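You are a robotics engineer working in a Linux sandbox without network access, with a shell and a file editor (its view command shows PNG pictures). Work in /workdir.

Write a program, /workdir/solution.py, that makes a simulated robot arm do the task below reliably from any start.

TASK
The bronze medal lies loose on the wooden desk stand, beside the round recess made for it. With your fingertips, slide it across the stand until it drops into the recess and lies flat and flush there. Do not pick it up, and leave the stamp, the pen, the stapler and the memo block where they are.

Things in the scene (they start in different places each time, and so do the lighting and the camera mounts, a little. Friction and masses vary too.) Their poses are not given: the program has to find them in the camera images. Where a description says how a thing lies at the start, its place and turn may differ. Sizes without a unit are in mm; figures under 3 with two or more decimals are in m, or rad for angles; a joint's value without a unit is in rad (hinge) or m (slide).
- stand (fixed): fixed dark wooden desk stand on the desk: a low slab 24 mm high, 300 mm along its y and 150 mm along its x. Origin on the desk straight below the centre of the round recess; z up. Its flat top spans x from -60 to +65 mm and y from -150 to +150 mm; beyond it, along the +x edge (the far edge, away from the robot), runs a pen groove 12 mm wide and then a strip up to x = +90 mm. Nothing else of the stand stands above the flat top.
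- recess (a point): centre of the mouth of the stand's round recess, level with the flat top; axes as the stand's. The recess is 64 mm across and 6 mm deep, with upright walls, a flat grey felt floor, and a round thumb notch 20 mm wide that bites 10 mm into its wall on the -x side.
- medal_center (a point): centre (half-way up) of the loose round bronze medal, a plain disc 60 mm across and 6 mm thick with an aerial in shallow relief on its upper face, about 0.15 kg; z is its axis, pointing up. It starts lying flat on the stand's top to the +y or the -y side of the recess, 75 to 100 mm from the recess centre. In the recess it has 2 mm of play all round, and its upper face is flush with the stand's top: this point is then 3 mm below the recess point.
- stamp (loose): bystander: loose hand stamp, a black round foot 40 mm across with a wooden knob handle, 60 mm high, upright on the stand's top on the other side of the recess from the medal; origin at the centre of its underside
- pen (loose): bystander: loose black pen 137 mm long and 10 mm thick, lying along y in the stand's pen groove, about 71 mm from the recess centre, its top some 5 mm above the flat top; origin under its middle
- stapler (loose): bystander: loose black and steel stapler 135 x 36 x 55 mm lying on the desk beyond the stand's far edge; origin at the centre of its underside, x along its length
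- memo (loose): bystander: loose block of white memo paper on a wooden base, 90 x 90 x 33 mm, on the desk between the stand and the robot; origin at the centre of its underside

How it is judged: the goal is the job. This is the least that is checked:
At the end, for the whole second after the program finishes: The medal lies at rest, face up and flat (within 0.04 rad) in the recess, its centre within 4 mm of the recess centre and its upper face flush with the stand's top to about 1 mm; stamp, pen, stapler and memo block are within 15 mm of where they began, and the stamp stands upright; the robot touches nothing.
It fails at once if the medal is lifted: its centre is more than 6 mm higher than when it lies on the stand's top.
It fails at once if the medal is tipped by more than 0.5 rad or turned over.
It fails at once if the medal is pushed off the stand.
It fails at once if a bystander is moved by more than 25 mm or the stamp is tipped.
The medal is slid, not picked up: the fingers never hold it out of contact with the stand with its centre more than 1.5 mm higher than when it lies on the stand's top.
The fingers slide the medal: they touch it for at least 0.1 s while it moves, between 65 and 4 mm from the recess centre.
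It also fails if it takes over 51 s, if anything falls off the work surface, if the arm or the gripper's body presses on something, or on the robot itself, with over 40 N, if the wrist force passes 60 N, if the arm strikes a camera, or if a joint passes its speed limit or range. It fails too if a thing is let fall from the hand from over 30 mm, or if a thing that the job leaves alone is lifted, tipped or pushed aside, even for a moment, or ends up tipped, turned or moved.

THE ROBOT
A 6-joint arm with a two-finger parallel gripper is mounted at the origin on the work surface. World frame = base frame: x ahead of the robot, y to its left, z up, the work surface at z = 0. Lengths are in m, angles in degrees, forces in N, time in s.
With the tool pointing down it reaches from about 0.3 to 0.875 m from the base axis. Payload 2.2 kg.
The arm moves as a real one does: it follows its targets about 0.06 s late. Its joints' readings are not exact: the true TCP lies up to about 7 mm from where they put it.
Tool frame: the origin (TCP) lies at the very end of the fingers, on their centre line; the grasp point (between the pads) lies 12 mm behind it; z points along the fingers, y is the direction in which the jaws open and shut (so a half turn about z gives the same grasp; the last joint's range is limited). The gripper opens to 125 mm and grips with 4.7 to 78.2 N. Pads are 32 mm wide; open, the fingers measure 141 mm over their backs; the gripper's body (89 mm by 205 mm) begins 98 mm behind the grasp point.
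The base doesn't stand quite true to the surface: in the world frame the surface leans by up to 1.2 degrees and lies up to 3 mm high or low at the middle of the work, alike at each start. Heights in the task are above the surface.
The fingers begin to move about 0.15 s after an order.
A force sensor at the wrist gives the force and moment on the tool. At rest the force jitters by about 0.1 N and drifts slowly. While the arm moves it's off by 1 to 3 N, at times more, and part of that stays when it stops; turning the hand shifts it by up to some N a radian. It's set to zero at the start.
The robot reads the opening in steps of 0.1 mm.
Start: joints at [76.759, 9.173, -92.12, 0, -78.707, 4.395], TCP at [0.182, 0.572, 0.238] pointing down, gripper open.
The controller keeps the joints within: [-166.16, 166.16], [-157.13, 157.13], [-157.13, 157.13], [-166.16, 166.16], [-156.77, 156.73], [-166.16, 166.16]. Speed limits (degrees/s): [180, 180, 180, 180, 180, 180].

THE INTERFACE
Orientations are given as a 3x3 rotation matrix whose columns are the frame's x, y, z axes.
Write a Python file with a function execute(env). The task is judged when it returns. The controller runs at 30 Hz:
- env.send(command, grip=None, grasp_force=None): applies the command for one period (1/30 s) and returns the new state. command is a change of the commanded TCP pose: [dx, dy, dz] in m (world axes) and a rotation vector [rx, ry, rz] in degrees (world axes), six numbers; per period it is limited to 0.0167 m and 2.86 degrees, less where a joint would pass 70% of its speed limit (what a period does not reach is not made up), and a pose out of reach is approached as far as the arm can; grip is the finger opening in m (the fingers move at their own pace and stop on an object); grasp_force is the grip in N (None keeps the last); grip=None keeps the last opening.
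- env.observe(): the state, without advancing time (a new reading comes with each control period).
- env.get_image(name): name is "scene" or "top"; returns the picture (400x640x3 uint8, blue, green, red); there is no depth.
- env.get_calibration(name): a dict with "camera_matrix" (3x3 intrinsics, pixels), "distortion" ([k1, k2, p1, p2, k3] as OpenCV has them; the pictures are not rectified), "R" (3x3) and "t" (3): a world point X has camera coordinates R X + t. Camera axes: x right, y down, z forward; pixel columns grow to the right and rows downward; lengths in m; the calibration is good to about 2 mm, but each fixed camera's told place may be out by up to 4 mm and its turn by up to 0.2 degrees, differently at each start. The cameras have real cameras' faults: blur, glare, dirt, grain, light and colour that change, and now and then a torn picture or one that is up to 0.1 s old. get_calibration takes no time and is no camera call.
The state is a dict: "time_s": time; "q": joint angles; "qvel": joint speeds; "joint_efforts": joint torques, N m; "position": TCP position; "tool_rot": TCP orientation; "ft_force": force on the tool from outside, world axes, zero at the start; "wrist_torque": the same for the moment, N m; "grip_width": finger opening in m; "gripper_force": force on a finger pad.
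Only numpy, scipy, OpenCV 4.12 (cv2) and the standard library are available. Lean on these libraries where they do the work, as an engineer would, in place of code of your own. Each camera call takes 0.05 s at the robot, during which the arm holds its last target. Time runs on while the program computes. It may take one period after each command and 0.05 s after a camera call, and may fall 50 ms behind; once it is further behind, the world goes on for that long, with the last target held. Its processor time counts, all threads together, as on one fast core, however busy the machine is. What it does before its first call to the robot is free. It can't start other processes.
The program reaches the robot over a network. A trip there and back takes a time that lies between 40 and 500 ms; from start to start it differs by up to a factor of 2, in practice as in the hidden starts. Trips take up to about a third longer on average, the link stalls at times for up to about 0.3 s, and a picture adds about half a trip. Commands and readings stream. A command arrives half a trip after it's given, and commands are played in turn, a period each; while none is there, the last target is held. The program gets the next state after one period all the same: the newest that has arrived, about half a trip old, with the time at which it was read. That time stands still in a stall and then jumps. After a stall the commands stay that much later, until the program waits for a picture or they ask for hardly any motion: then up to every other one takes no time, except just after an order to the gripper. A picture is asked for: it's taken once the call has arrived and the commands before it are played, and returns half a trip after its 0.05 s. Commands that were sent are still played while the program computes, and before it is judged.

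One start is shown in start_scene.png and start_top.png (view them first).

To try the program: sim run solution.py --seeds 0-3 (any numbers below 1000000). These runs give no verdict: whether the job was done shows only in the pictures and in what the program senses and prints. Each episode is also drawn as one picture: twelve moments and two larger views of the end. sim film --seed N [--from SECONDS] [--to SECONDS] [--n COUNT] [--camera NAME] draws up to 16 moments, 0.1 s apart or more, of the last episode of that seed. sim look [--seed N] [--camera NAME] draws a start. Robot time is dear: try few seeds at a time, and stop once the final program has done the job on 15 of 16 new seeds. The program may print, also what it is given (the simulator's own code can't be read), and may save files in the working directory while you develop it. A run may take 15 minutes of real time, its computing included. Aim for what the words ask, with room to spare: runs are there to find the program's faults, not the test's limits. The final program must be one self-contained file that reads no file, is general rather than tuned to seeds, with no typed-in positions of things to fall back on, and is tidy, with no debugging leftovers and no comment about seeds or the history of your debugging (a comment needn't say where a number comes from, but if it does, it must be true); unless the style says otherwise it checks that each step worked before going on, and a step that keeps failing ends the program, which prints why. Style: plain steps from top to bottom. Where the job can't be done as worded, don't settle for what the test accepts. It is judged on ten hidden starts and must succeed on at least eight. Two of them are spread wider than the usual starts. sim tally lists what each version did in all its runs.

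View /workdir/start_scene.png

View /workdir/start_top.png

```bash
cd /workdir; ls -la; sim --help; nproc; python3 -c "import cv2,scipy,numpy;print(cv2.__version__,scipy.__version__)"
```

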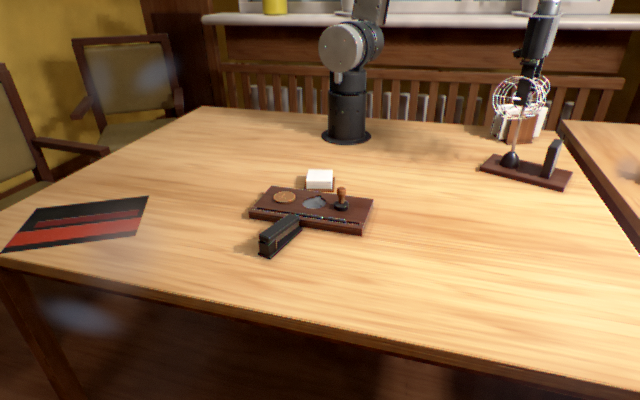

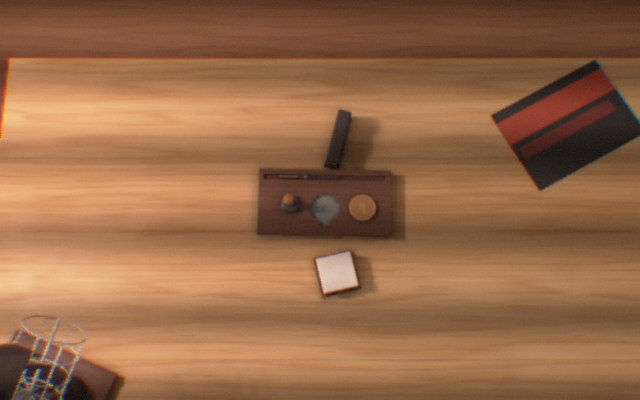

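```text
total 660
drwxr-xr-x  3 agent agent   4096 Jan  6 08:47 .
drwxr-xr-x 23 root  root    4096 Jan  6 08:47 ..
drwxr-xr-x  2 agent agent   4096 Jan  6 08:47 pics
-rw-r--r--  1 agent agent 348004 Jan  1  1970 start_scene.png
-rw-r--r--  1 agent agent 312017 Jan  1  1970 start_top.png
usage: sim [-h] {run,look,film,tally} ...

positional arguments:
  {run,look,film,tally}

options:
  -h, --help            show this help message and exit
4
4.12.0 1.16.1
```

```bash
cd /workdir; for c in run look film tally; do sim $c --help; done; sim look --seed 1; ls -la pics
```

```text
usage: sim run [-h] [--seeds SEEDS] [--film] program

positional arguments:
  program

options:
  -h, --help     show this help message and exit
  --seeds SEEDS
  --film
usage: sim look [-h] [--seed SEED] [--camera CAMERA]

options:
  -h, --help       show this help message and exit
  --seed SEED
  --camera CAMERA
usage: sim film [-h] [--seed SEED] [--from START] [--to STOP] [--n N]
                [--camera CAMERA]

options:
  -h, --help       show this help message and exit
  --seed SEED
  --from START
  --to STOP
  --n N
  --camera CAMERA
usage: sim tally [-h] [program]

positional arguments:
  program

options:
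  -h, --help  show this help message and exit
picture: /workdir/pics/look_1.png
total 348
drwxr-xr-x 2 agent agent   4096 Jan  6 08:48 .
drwxr-xr-x 3 agent agent   4096 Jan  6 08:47 ..
-rw-r--r-- 1 agent agent 344796 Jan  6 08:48 look_1.png
```

```bash
cd /workdir; mkdir -p dev data; cat > dev/grab.py <<'E'
import numpy as np, cv2, pickle, time, os
def execute(env):
    s=env.observe(); print(s)
    d={'s':s}
    for n in('top','scene'):
        d[n+'_cal']=env.get_calibration(n); print(d[n+'_cal'])
        d[n]=[env.get_image(n) for _ in range(3)]
        print(env.observe()['time_s'])
    pickle.dump(d,open('/workdir/data/g_%d.pkl'%(time.time()*1000),'wb'))
E
sim run dev/grab.py --seeds 0-1; ls data pics; for i in 2 3 4 5 6 7 8 9 10 11 12 13; do sim look --seed $i --camera top; done
```

View /workdir/pics/look_1.png

```text
seed 0: ran (2.31 s)
  peaks (forces smoothed over 0.04 s; joint_speed as a share of its limit): {'wrist_N': 0.12, 'joint_speed': 0.0}
  printed:
    {'time_s': 0.0, 'q': array([ 76.75390937,   9.17470355, -92.71016057,   0.13435938,
           -78.69134578,   4.39431994]), 'qvel': array([ 4.44783255e-02, -6.84939134e-05, -1.49196252e-01, -5.17667885e-02,
           -7.49563793e-02,  9.93387013e-03]), 'joint_efforts': array([ 4.73094924e-01, -4.43025207e+01,  3.01688937e+01, -1.76596217e+00,
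           -1.47964176e-01,  2.56993476e-03]), 'position': array([0.17975777, 0.5670488 , 0.23285831]), 'tool_rot': array([[ 0.30346813,  0.95283076, -0.00454248],
           [ 0.95278696, -0.30349833, -0.0092616 ],
           [-0.01020338, -0.00151742, -0.99994679]]), 'ft_force': array([0., 0., 0.]), 'wrist_torque': array([-7.94501187e-05, -1.11788855e-03,  6.76222411e-04]), 'gripper_force': 0.0, 'grip_width': 0.12500799999999998}
    {'camera_matrix': array([[608.6,   0. , 311.6],
           [  0. , 608.6, 203. ],
           [  0. ,   0. ,   1. ]]), 'distortion': array([0.0161, 0.    , 0.    , 0.    , 0.    ]), 'R': array([[-0.02079491, -0.99974237, -0.00909752],
           [-0.9729035 ,  0.02233081, -0.23013066],
           [ 0.23027452,  0.00406546, -0.97311722]]), 't': array([0.05453818, 0.57160125, 1.2393753 ])}
    0.4583
    {'camera_matrix': array([[383.95555556,   0.        , 321.61666667],
           [  0.        , 384.07222222, 199.96111111],
           [  0.        ,   0.        ,   1.        ]]), 'distortion': array([0., 0., 0., 0., 0.]), 'R': array([[-0.2769927 ,  0.96082434,  0.00957193],
           [ 0.49748444,  0.15192643, -0.85406533],
           [-0.82206099, -0.23180798, -0.52007767]]), 't': array([ 0.10075543, -0.25354818,  1.53319024])}
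    0.9583
seed 1: ran (2.44 s)
  peaks (forces smoothed over 0.04 s; joint_speed as a share of its limit): {'wrist_N': 0.12, 'joint_speed': 0.0}
  printed:
    {'time_s': 0.0, 'q': array([ 76.75398151,   9.17476966, -92.71026117,   0.13428757,
           -78.6913254 ,   4.39451074]), 'qvel': array([-0.02587375,  0.04952481, -0.13419137, -0.01365976,  0.12081147,
            0.09870203]), 'joint_efforts': array([ 4.74400714e-01, -4.43104168e+01,  3.01718739e+01, -1.76506793e+00,
           -1.41310164e-01,  5.76876187e-03]), 'position': array([0.17975733, 0.56704809, 0.23285677]), 'tool_rot': array([[ 0.30346986,  0.95283021, -0.00454186],
           [ 0.95278638, -0.30350006, -0.00926438],
           [-0.01020583, -0.00151596, -0.99994677]]), 'ft_force': array([0., 0., 0.]), 'wrist_torque': array([0.01295696, 0.00863748, 0.00488233]), 'gripper_force': 0.0, 'grip_width': 0.12500799999999998}
    {'camera_matrix': array([[608.6,   0. , 311.6],
           [  0. , 608.6, 203. ],
           [  0. ,   0. ,   1. ]]), 'distortion': array([0.0161, 0.    , 0.    , 0.    , 0.    ]), 'R': array([[-0.03650254, -0.99921122, -0.01563654],
           [-0.97093407,  0.03916457, -0.23612107],
           [ 0.23654722,  0.00656304, -0.97159783]]), 't': array([0.07699109, 0.56856031, 1.26099802])}
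    0.5417
    {'camera_matrix': array([[383.95555556,   0.        , 321.61666667],
           [  0.        , 384.07222222, 199.96111111],
           [  0.        ,   0.        ,   1.        ]]), 'distortion': array([0., 0., 0., 0., 0.]), 'R': array([[-0.24397308,  0.96971654,  0.01126803],
           [ 0.48176162,  0.1312751 , -0.86641364],
           [-0.84165484, -0.2059531 , -0.4991998 ]]), 't': array([ 0.07250471, -0.24798281,  1.52034894])}
    1.1
2 run
data:
g_1799225323343.pkl
g_1799225323866.pkl

pics:
look_1.png
picture: /workdir/pics/look_2.png
picture: /workdir/pics/look_3.png
picture: /workdir/pics/look_4.png
picture: /workdir/pics/look_5.png
picture: /workdir/pics/look_6.png
picture: /workdir/pics/look_7.png
picture: /workdir/pics/look_8.png
picture: /workdir/pics/look_9.png
picture: /workdir/pics/look_10.png
picture: /workdir/pics/look_11.png
picture: /workdir/pics/look_12.png
picture: /workdir/pics/look_13.png
```

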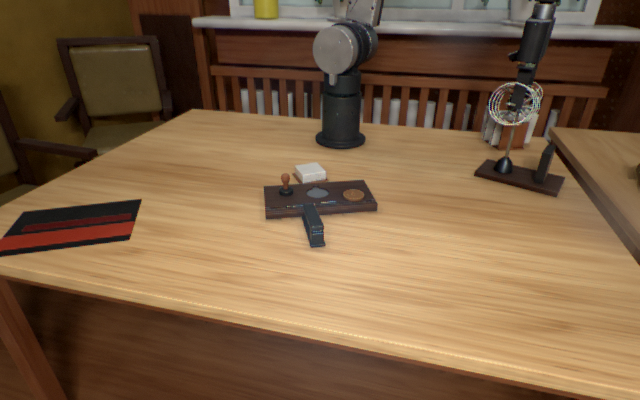

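```bash
cd /workdir; python3 -c "
import cv2,numpy as np,pickle,glob
ims=[cv2.imread(f'pics/look_{i}.png') for i in range(2,14)]
print(ims[0].shape)
c=[cv2.resize(i[100:320,190:450],None,fx=1.8,fy=1.8,interpolation=cv2.INTER_CUBIC) for i in ims]
cv2.imwrite('pics/m.png',np.vstack([np.hstack(c[i:i+4]) for i in (0,4,8)]))
r=[]
for f in sorted(glob.glob('data/g_*')):
    d=pickle.load(open(f,'rb'))
    for n in('top','scene'):
        c=d[n+'_cal'];print(-c['R'].T@c['t'])
    r.append(np.hstack([cv2.resize(d[n][0][150:260,235:405],None,fx=5,fy=5,interpolation=cv2.INTER_CUBIC) for n in('top','scene')]))
cv2.imwrite('pics/z.png',np.vstack(r))
"
```

View /workdir/pics/m.png

View /workdir/pics/z.png

```text
(400, 640, 3)
[0.25655936 0.04638696 1.36063588]
[1.41676685 0.27536554 0.54328522]
[0.27185042 0.03672117 1.33809658]
[1.41442068 0.29711814 0.57986687]
```

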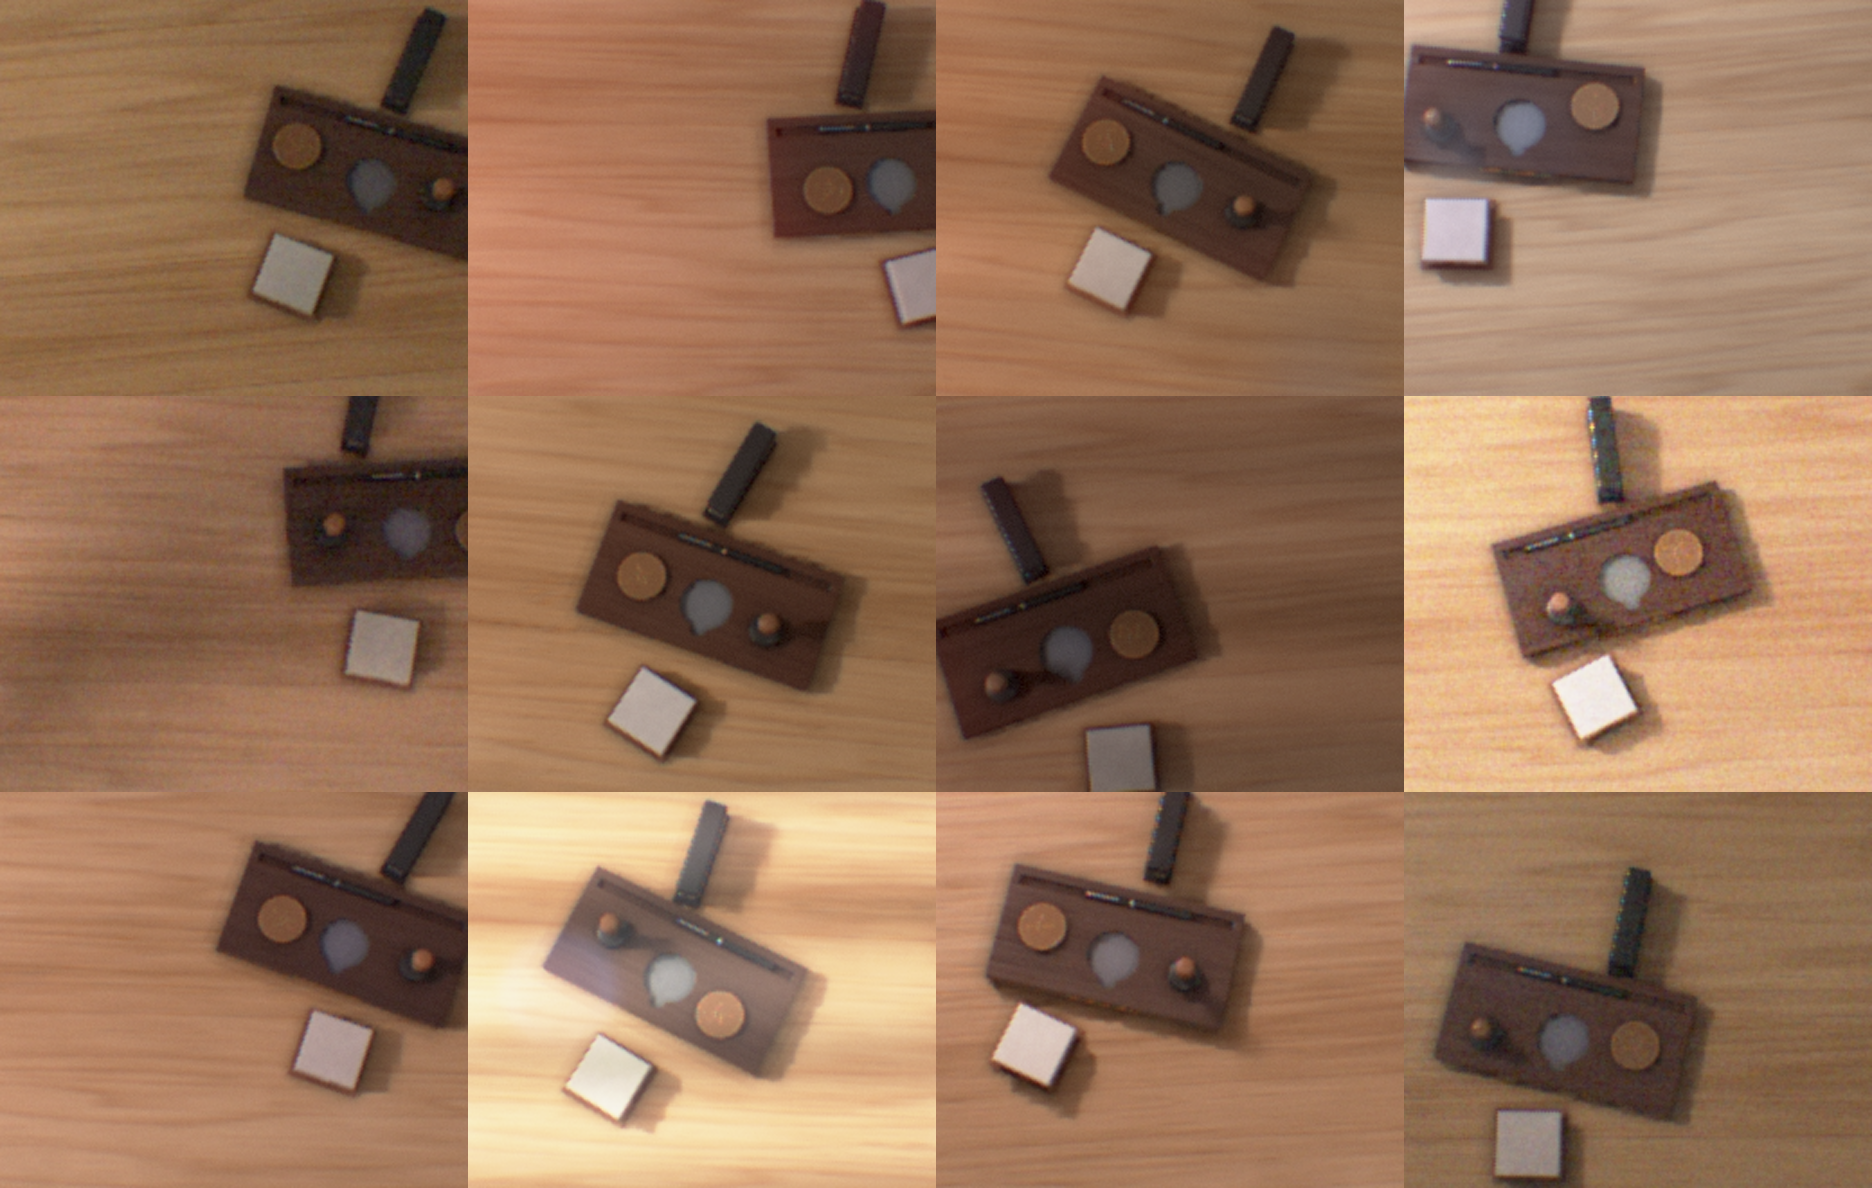

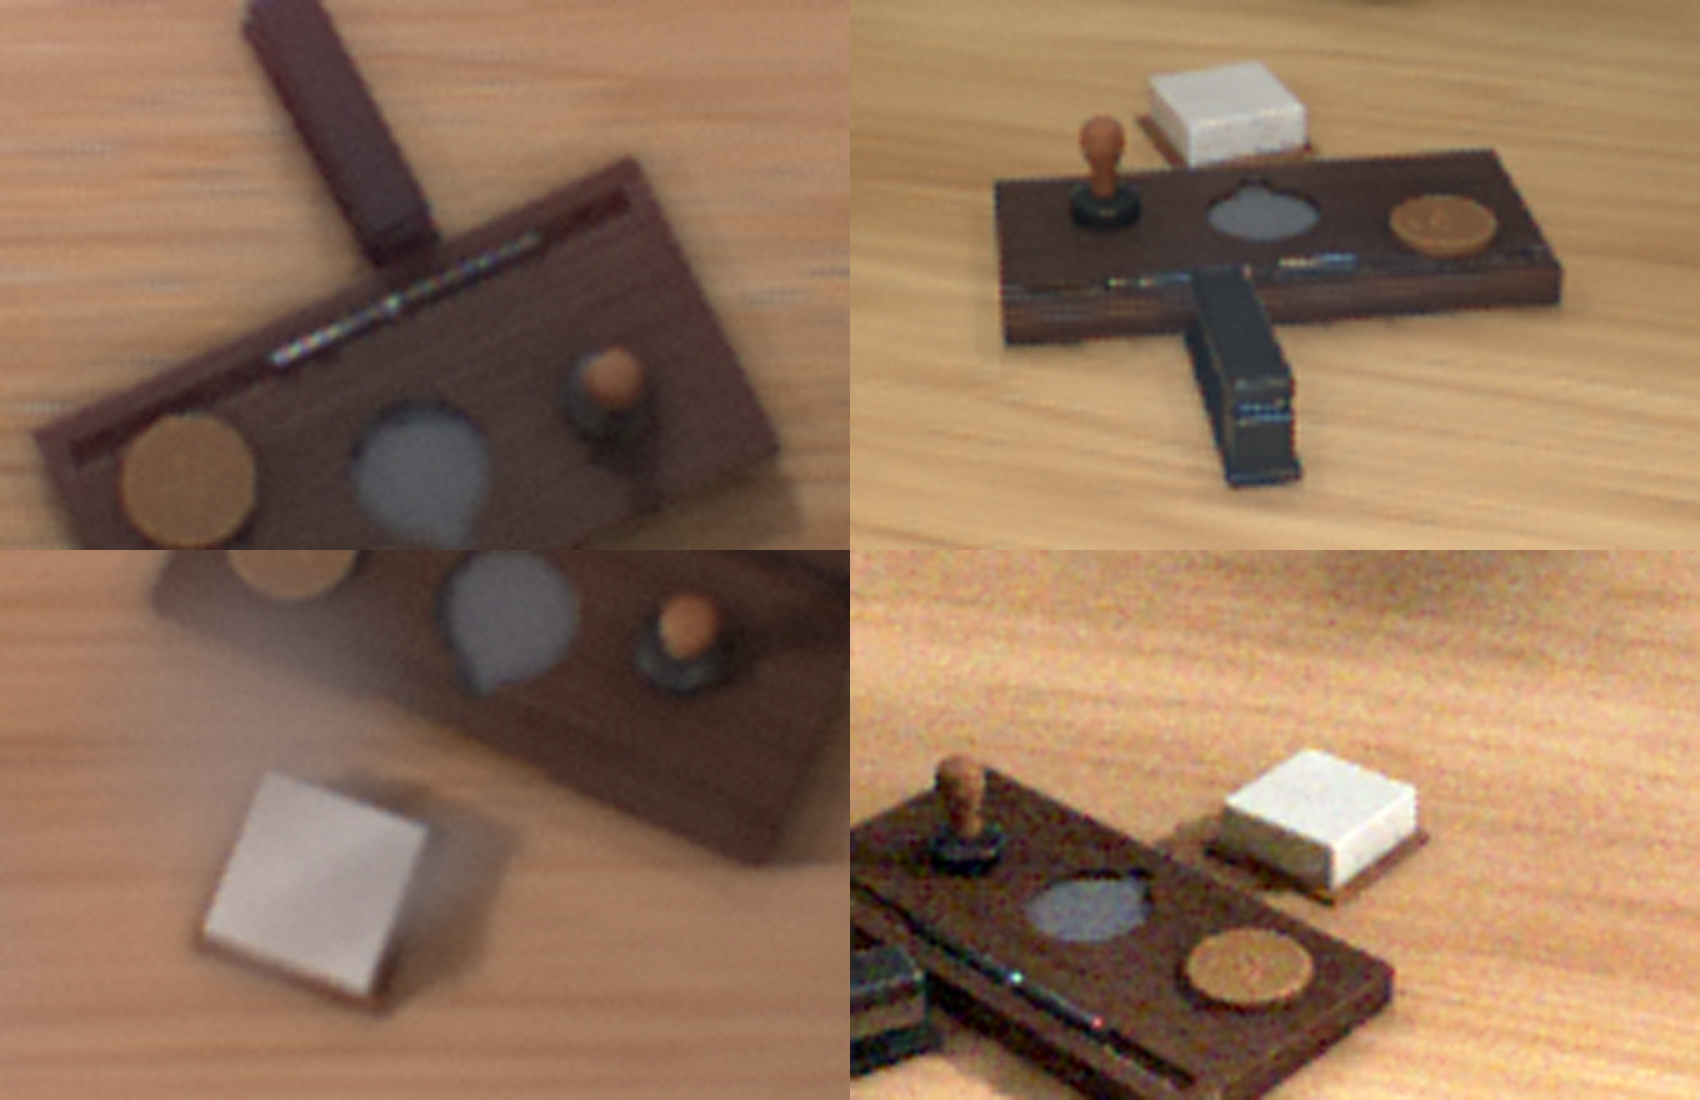

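```bash
cd /workdir; cat > dev/vis.py <<'E'
import cv2
import numpy as np
from scipy.optimize import least_squares
from scipy.spatial.transform import Rotation

TOP = 0.024
STAND_X, STAND_Y = (-0.060, 0.090), (-0.150, 0.150)
RECESS_R, MEDAL_R, THICK = 0.032, 0.030, 0.006

def turn(yaw):
    return np.array([[np.cos(yaw), -np.sin(yaw)], [np.sin(yaw), np.cos(yaw)]])

def plan_view(image, cal, centre, yaw, z, half, step):
    """Resample on the plane z: columns run along the turned x axis, rows along y."""
    n = np.round(np.array(half) / step).astype(int)
    axes = turn(yaw) * step
    corner = np.asarray(centre) - axes @ n
    to_camera = cal["R"] @ np.vstack([np.c_[axes, corner], [0, 0, z]])
    to_camera[:, 2] += cal["t"]
    maps = cv2.initUndistortRectifyMap(cal["camera_matrix"], cal["distortion"], np.linalg.inv(to_camera),
                                       np.eye(3), tuple(int(k) for k in 2 * n + 1), cv2.CV_32FC1)
    return cv2.remap(image, *maps, cv2.INTER_LINEAR, borderMode=cv2.BORDER_REPLICATE)

def sample(image, cal, points):
    """Colours of the picture at world points (..., 3)."""
    pixels = cv2.projectPoints(points.reshape(-1, 3), cv2.Rodrigues(cal["R"])[0], cal["t"], cal["camera_matrix"], cal["distortion"])[0]
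    pixels = pixels.reshape(*points.shape[:2], 2).astype(np.float32)
    return cv2.remap(image, pixels, None, cv2.INTER_CUBIC, borderMode=cv2.BORDER_REPLICATE)

def search_stand(image, cal):
    step, middle = 0.005, np.array([0.6, 0.0])
    view = np.log(plan_view(cv2.GaussianBlur(image,(0,0),0.8), cal, middle, 0, TOP, (0.5, 0.65), step) + 10)
    red, grey = view[..., 2].copy(), view[..., 0] - view[..., 2]
    grey = cv2.blur(grey, (7, 7)) - cv2.blur(grey, (21, 21))
    n = 40
    grid = np.stack(np.meshgrid(*[np.arange(-n, n + 1) * step] * 2), -1)
    best = []
    for yaw in np.radians(np.arange(-60, 61, 4)):
        x, y = np.moveaxis(grid @ turn(yaw), -1, 0)
        outside = np.maximum(abs(x - np.mean(STAND_X)) - np.ptp(STAND_X)/2, abs(y) - STAND_Y[1])
        mask = (abs(outside) < 0.018).astype(np.float32)
        score = cv2.matchTemplate(red, (outside > 0).astype(np.float32), cv2.TM_CCOEFF_NORMED, mask=mask)
        score = np.nan_to_num(score, posinf=0, neginf=0) + np.clip(grey[n:-n, n:-n], -0.15, 0.15)
        _, top, _, at = cv2.minMaxLoc(score)
        best.append((top, yaw, at))
    score, yaw, at = max(best)
    return middle + (np.array(at) + n - (np.array(red.shape[::-1]) - 1) / 2) * step, yaw, score

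def edge_offsets(feature, cal, points, normals, reach):
    """How far along each normal the feature falls most steeply, and by how much."""
    s = np.arange(-reach, reach + 1e-6, 0.0005)
    profile = sample(feature, cal, points[:, None] + s[None, :, None] * normals[:, None])
    fall = -cv2.Sobel(cv2.GaussianBlur(profile, (0, 0), 2.5, sigmaY=0.7), cv2.CV_32F, 1, 0, ksize=1)
    return s[fall.argmax(1)], fall.max(1)

def fit_circle(feature, cal, centre, z, radius, angles):
    normals = np.c_[np.cos(angles), np.sin(angles), 0 * angles]
    for reach in (0.008, 0.005):
        offsets, fall = edge_offsets(feature, cal, np.r_[centre, z] + radius * normals, normals, reach)
        A = np.c_[normals[:, :2], np.ones(len(angles))]
        fit = least_squares(lambda p: A @ p - offsets, np.zeros(3), loss="cauchy", f_scale=0.0007, x_scale=0.001)
        centre = centre + fit.x[:2]
    return centre, radius + fit.x[2], np.mean(abs(fit.fun) < 0.0015)

def fit_outline(feature, cal, centre, yaw):
    eye = -cal["R"].T @ cal["t"]
    ys, xs = np.linspace(-0.14, 0.14, 40), np.linspace(-0.05, 0.08, 20)
    local = np.vstack([np.c_[0*ys + x, ys] for x in STAND_X] + [np.c_[xs, 0*xs + y] for y in STAND_Y])
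    outward = np.repeat([[-1., 0], [1, 0], [0, -1], [0, 1]], [40, 40, 20, 20], 0)
    for reach in (0.012, 0.006):
        p, n = centre + local @ turn(yaw).T, outward @ turn(yaw).T
        z = np.where(((eye[:2] - p) * n).sum(1) > 0, 0, TOP)
        offsets, _ = edge_offsets(feature, cal, np.c_[p, z], np.c_[n, 0 * z], reach)
        A = np.c_[n, local[:, 0] * outward[:, 1] - local[:, 1] * outward[:, 0]]
        fit = least_squares(lambda p: A @ p - offsets, np.zeros(3), loss="cauchy", f_scale=0.001, x_scale=0.001)
        centre, yaw = centre + fit.x[:2], yaw + fit.x[2]
    return centre, yaw, np.mean(abs(fit.fun) < 0.002), [round(float(np.median(k))*1e3,1) for k in np.split(-fit.fun,[40,80,100])]

def search_medal(image, cal, recess, yaw):
    step = 0.002
    view = np.log(plan_view(image, cal, recess, yaw, TOP + THICK, (0.1, 0.17), step) + 10)
    warm = view[..., 2] + view[..., 1] - view[..., 0]
    r = np.hypot(*np.meshgrid(*[np.arange(-18, 19) * step] * 2))
    score = cv2.matchTemplate(warm, (r < MEDAL_R).astype(np.float32), cv2.TM_CCOEFF_NORMED, mask=(r < 0.037).astype(np.float32))
    _, top, _, at = cv2.minMaxLoc(np.nan_to_num(score, posinf=0, neginf=0))
    return recess + turn(yaw) @ ((np.array(at) - (np.array(score.shape[::-1]) - 1) / 2) * step), top

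def survey(image, cal):
    b, g, r = cv2.split(image)
    c0, yaw0, score = search_stand(image, cal)
    c, yaw, good, res = fit_outline(-(r + g), cal, c0, yaw0)
    ang = yaw + np.radians(np.linspace(-150, 150, 60))
    f1 = fit_circle(np.log(b + 10) - np.log(r + 10), cal, c, TOP - 0.003, RECESS_R, ang)
    f2 = fit_circle(b + g, cal, c, TOP - 0.003, RECESS_R, ang)
    m0, ms = search_medal(image, cal, c, yaw)
    m = fit_circle(r + g - b, cal, m0, TOP + 0.004, MEDAL_R, np.radians(np.arange(0, 360, 6)))
    L = lambda p: np.round((p - c) @ turn(yaw) * 1e3, 1)
    print(f'c {c.round(3)} yaw {np.degrees(yaw):.1f} sc {score:.2f} good {good:.2f} {res} | chroma {L(f1[0])} r{f1[1]*1e3:.1f} {f1[2]:.2f} | lum {L(f2[0])} r{f2[1]*1e3:.1f} {f2[2]:.2f} | medal {L(m[0])} r{m[1]*1e3:.1f} {m[2]:.2f} s{ms:.2f}')
    return c, yaw, m[0]
E
cat > dev/t1.py <<'E'
import sys,glob,pickle,time;sys.path.insert(0,'dev')
from vis import *
D=[pickle.load(open(f,'rb')) for f in sorted(glob.glob('data/g_*'))]
for d in D:
    t=time.process_time();survey(np.median(d['top'],0).astype(np.float32),d['top_cal']);print(time.process_time()-t)
for i in range(2,14):
    survey(cv2.imread(f'pics/look_{i}.png').astype(np.float32),D[0]['top_cal'])
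E
python3 dev/t1.py
```

```text
c [0.484 0.041] yaw 23.4 sc 0.83 good 0.57 [0.7, 3.4, 0.3, 2.2] | chroma [ 5.5 -0.7] r31.6 0.97 | lum [ 1.9 -0.7] r29.7 0.93 | medal [44.4 95.2] r30.2 1.00 s0.92
0.2731073989999999
c [ 0.678 -0.015] yaw -25.3 sc 0.78 good 0.75 [0.4, 0.2, 2.4, 0.6] | chroma [-1.7 -0.8] r32.3 0.90 | lum [ 0.2 -3.4] r29.7 0.97 | medal [ -8.5 102.7] r30.3 1.00 s0.89
0.2606355210000002
c [ 0.581 -0.135] yaw -18.7 sc 0.92 good 0.90 [-0.1, -0.0, 1.2, 0.3] | chroma [-0.  -0.2] r31.2 0.90 | lum [-0.2 -2.8] r29.5 0.87 | medal [ 17. 102.] r30.3 1.00 s0.85
c [ 0.578 -0.201] yaw 0.7 sc 0.93 good 0.97 [0.4, 0.5, 1.0, 0.0] | chroma [-1.1  1.2] r31.7 0.93 | lum [-1.1 -1.3] r29.9 0.90 | medal [-8.  81.5] r30.2 1.00 s0.91
c [0.582 0.029] yaw -28.5 sc 0.86 good 0.57 [0.5, 3.0, 4.5, 0.2] | chroma [-0.5  0.3] r31.6 0.88 | lum [-0.2 -2.7] r29.6 0.98 | medal [  9.8 105.4] r30.0 1.00 s0.90
c [0.656 0.186] yaw -7.2 sc 0.73 good 0.49 [0.4, 0.4, 3.4, 1.6] | chroma [ 9.  -2.9] r30.6 0.72 | lum [10.3 -1.7] r30.5 0.85 | medal [ 44.  -92.8] r30.7 1.00 s0.90
c [ 0.642 -0.185] yaw 1.1 sc 1.00 good 0.85 [0.7, 0.7, 0.8, 1.2] | chroma [-2.3  2.2] r31.6 0.75 | lum [-1.4  0.7] r29.9 0.78 | medal [ -9.2 -89.7] r30.5 0.98 s0.85
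c [0.552 0.03 ] yaw -21.8 sc 0.88 good 0.58 [0.5, 2.9, 0.8, 4.7] | chroma [0.3 3.1] r32.7 1.00 | lum [1.1 0.2] r29.9 0.93 | medal [ 5.7 91.8] r30.5 1.00 s0.90
c [0.499 0.172] yaw 17.3 sc 0.86 good 0.84 [0.7, 0.8, 4.9, 0.1] | chroma [-0.5 -2.5] r33.1 0.93 | lum [-0.4 -4.7] r30.3 0.85 | medal [ -9.4 -88.1] r30.3 1.00 s0.90
c [0.569 0.049] yaw 14.6 sc 0.86 good 0.67 [-0.6, 0.1, 0.4, 0.1] | chroma [ 3.4 -0.3] r29.7 0.68 | lum [ 6.3 -2.9] r31.7 0.48 | medal [ 30.3 -74.1] r30.2 1.00 s0.88
c [ 0.624 -0.104] yaw -21.9 sc 0.94 good 0.64 [1.6, 1.4, 1.0, 0.2] | chroma [-3.2 -0.3] r31.5 0.93 | lum [-2.  -2.7] r29.7 0.95 | medal [-0.2 83.5] r30.7 1.00 s0.91
c [0.584 0.078] yaw -29.4 sc 0.82 good 0.86 [-0.3, -0.6, 2.2, 0.8] | chroma [-0.2  0.5] r32.5 1.00 | lum [ 0.4 -2.8] r29.8 0.97 | medal [-14.2 -78. ] r29.8 1.00 s0.90
c [0.602 0.106] yaw -15.7 sc 0.74 good 0.47 [4.0, 0.2, 0.6, 4.9] | chroma [9.4 4.1] r32.2 0.87 | lum [7.9 1.6] r30.4 0.78 | medal [ 26.5 102.5] r30.6 1.00 s0.89
c [0.493 0.113] yaw -15.6 sc 0.81 good 0.62 [-1.4, -1.5, 0.4, 2.2] | chroma [1.7 1.5] r34.8 0.53 | lum [-0.2  2.8] r34.7 0.67 | medal [ 20.5 -65.2] r30.1 1.00 s0.89
```

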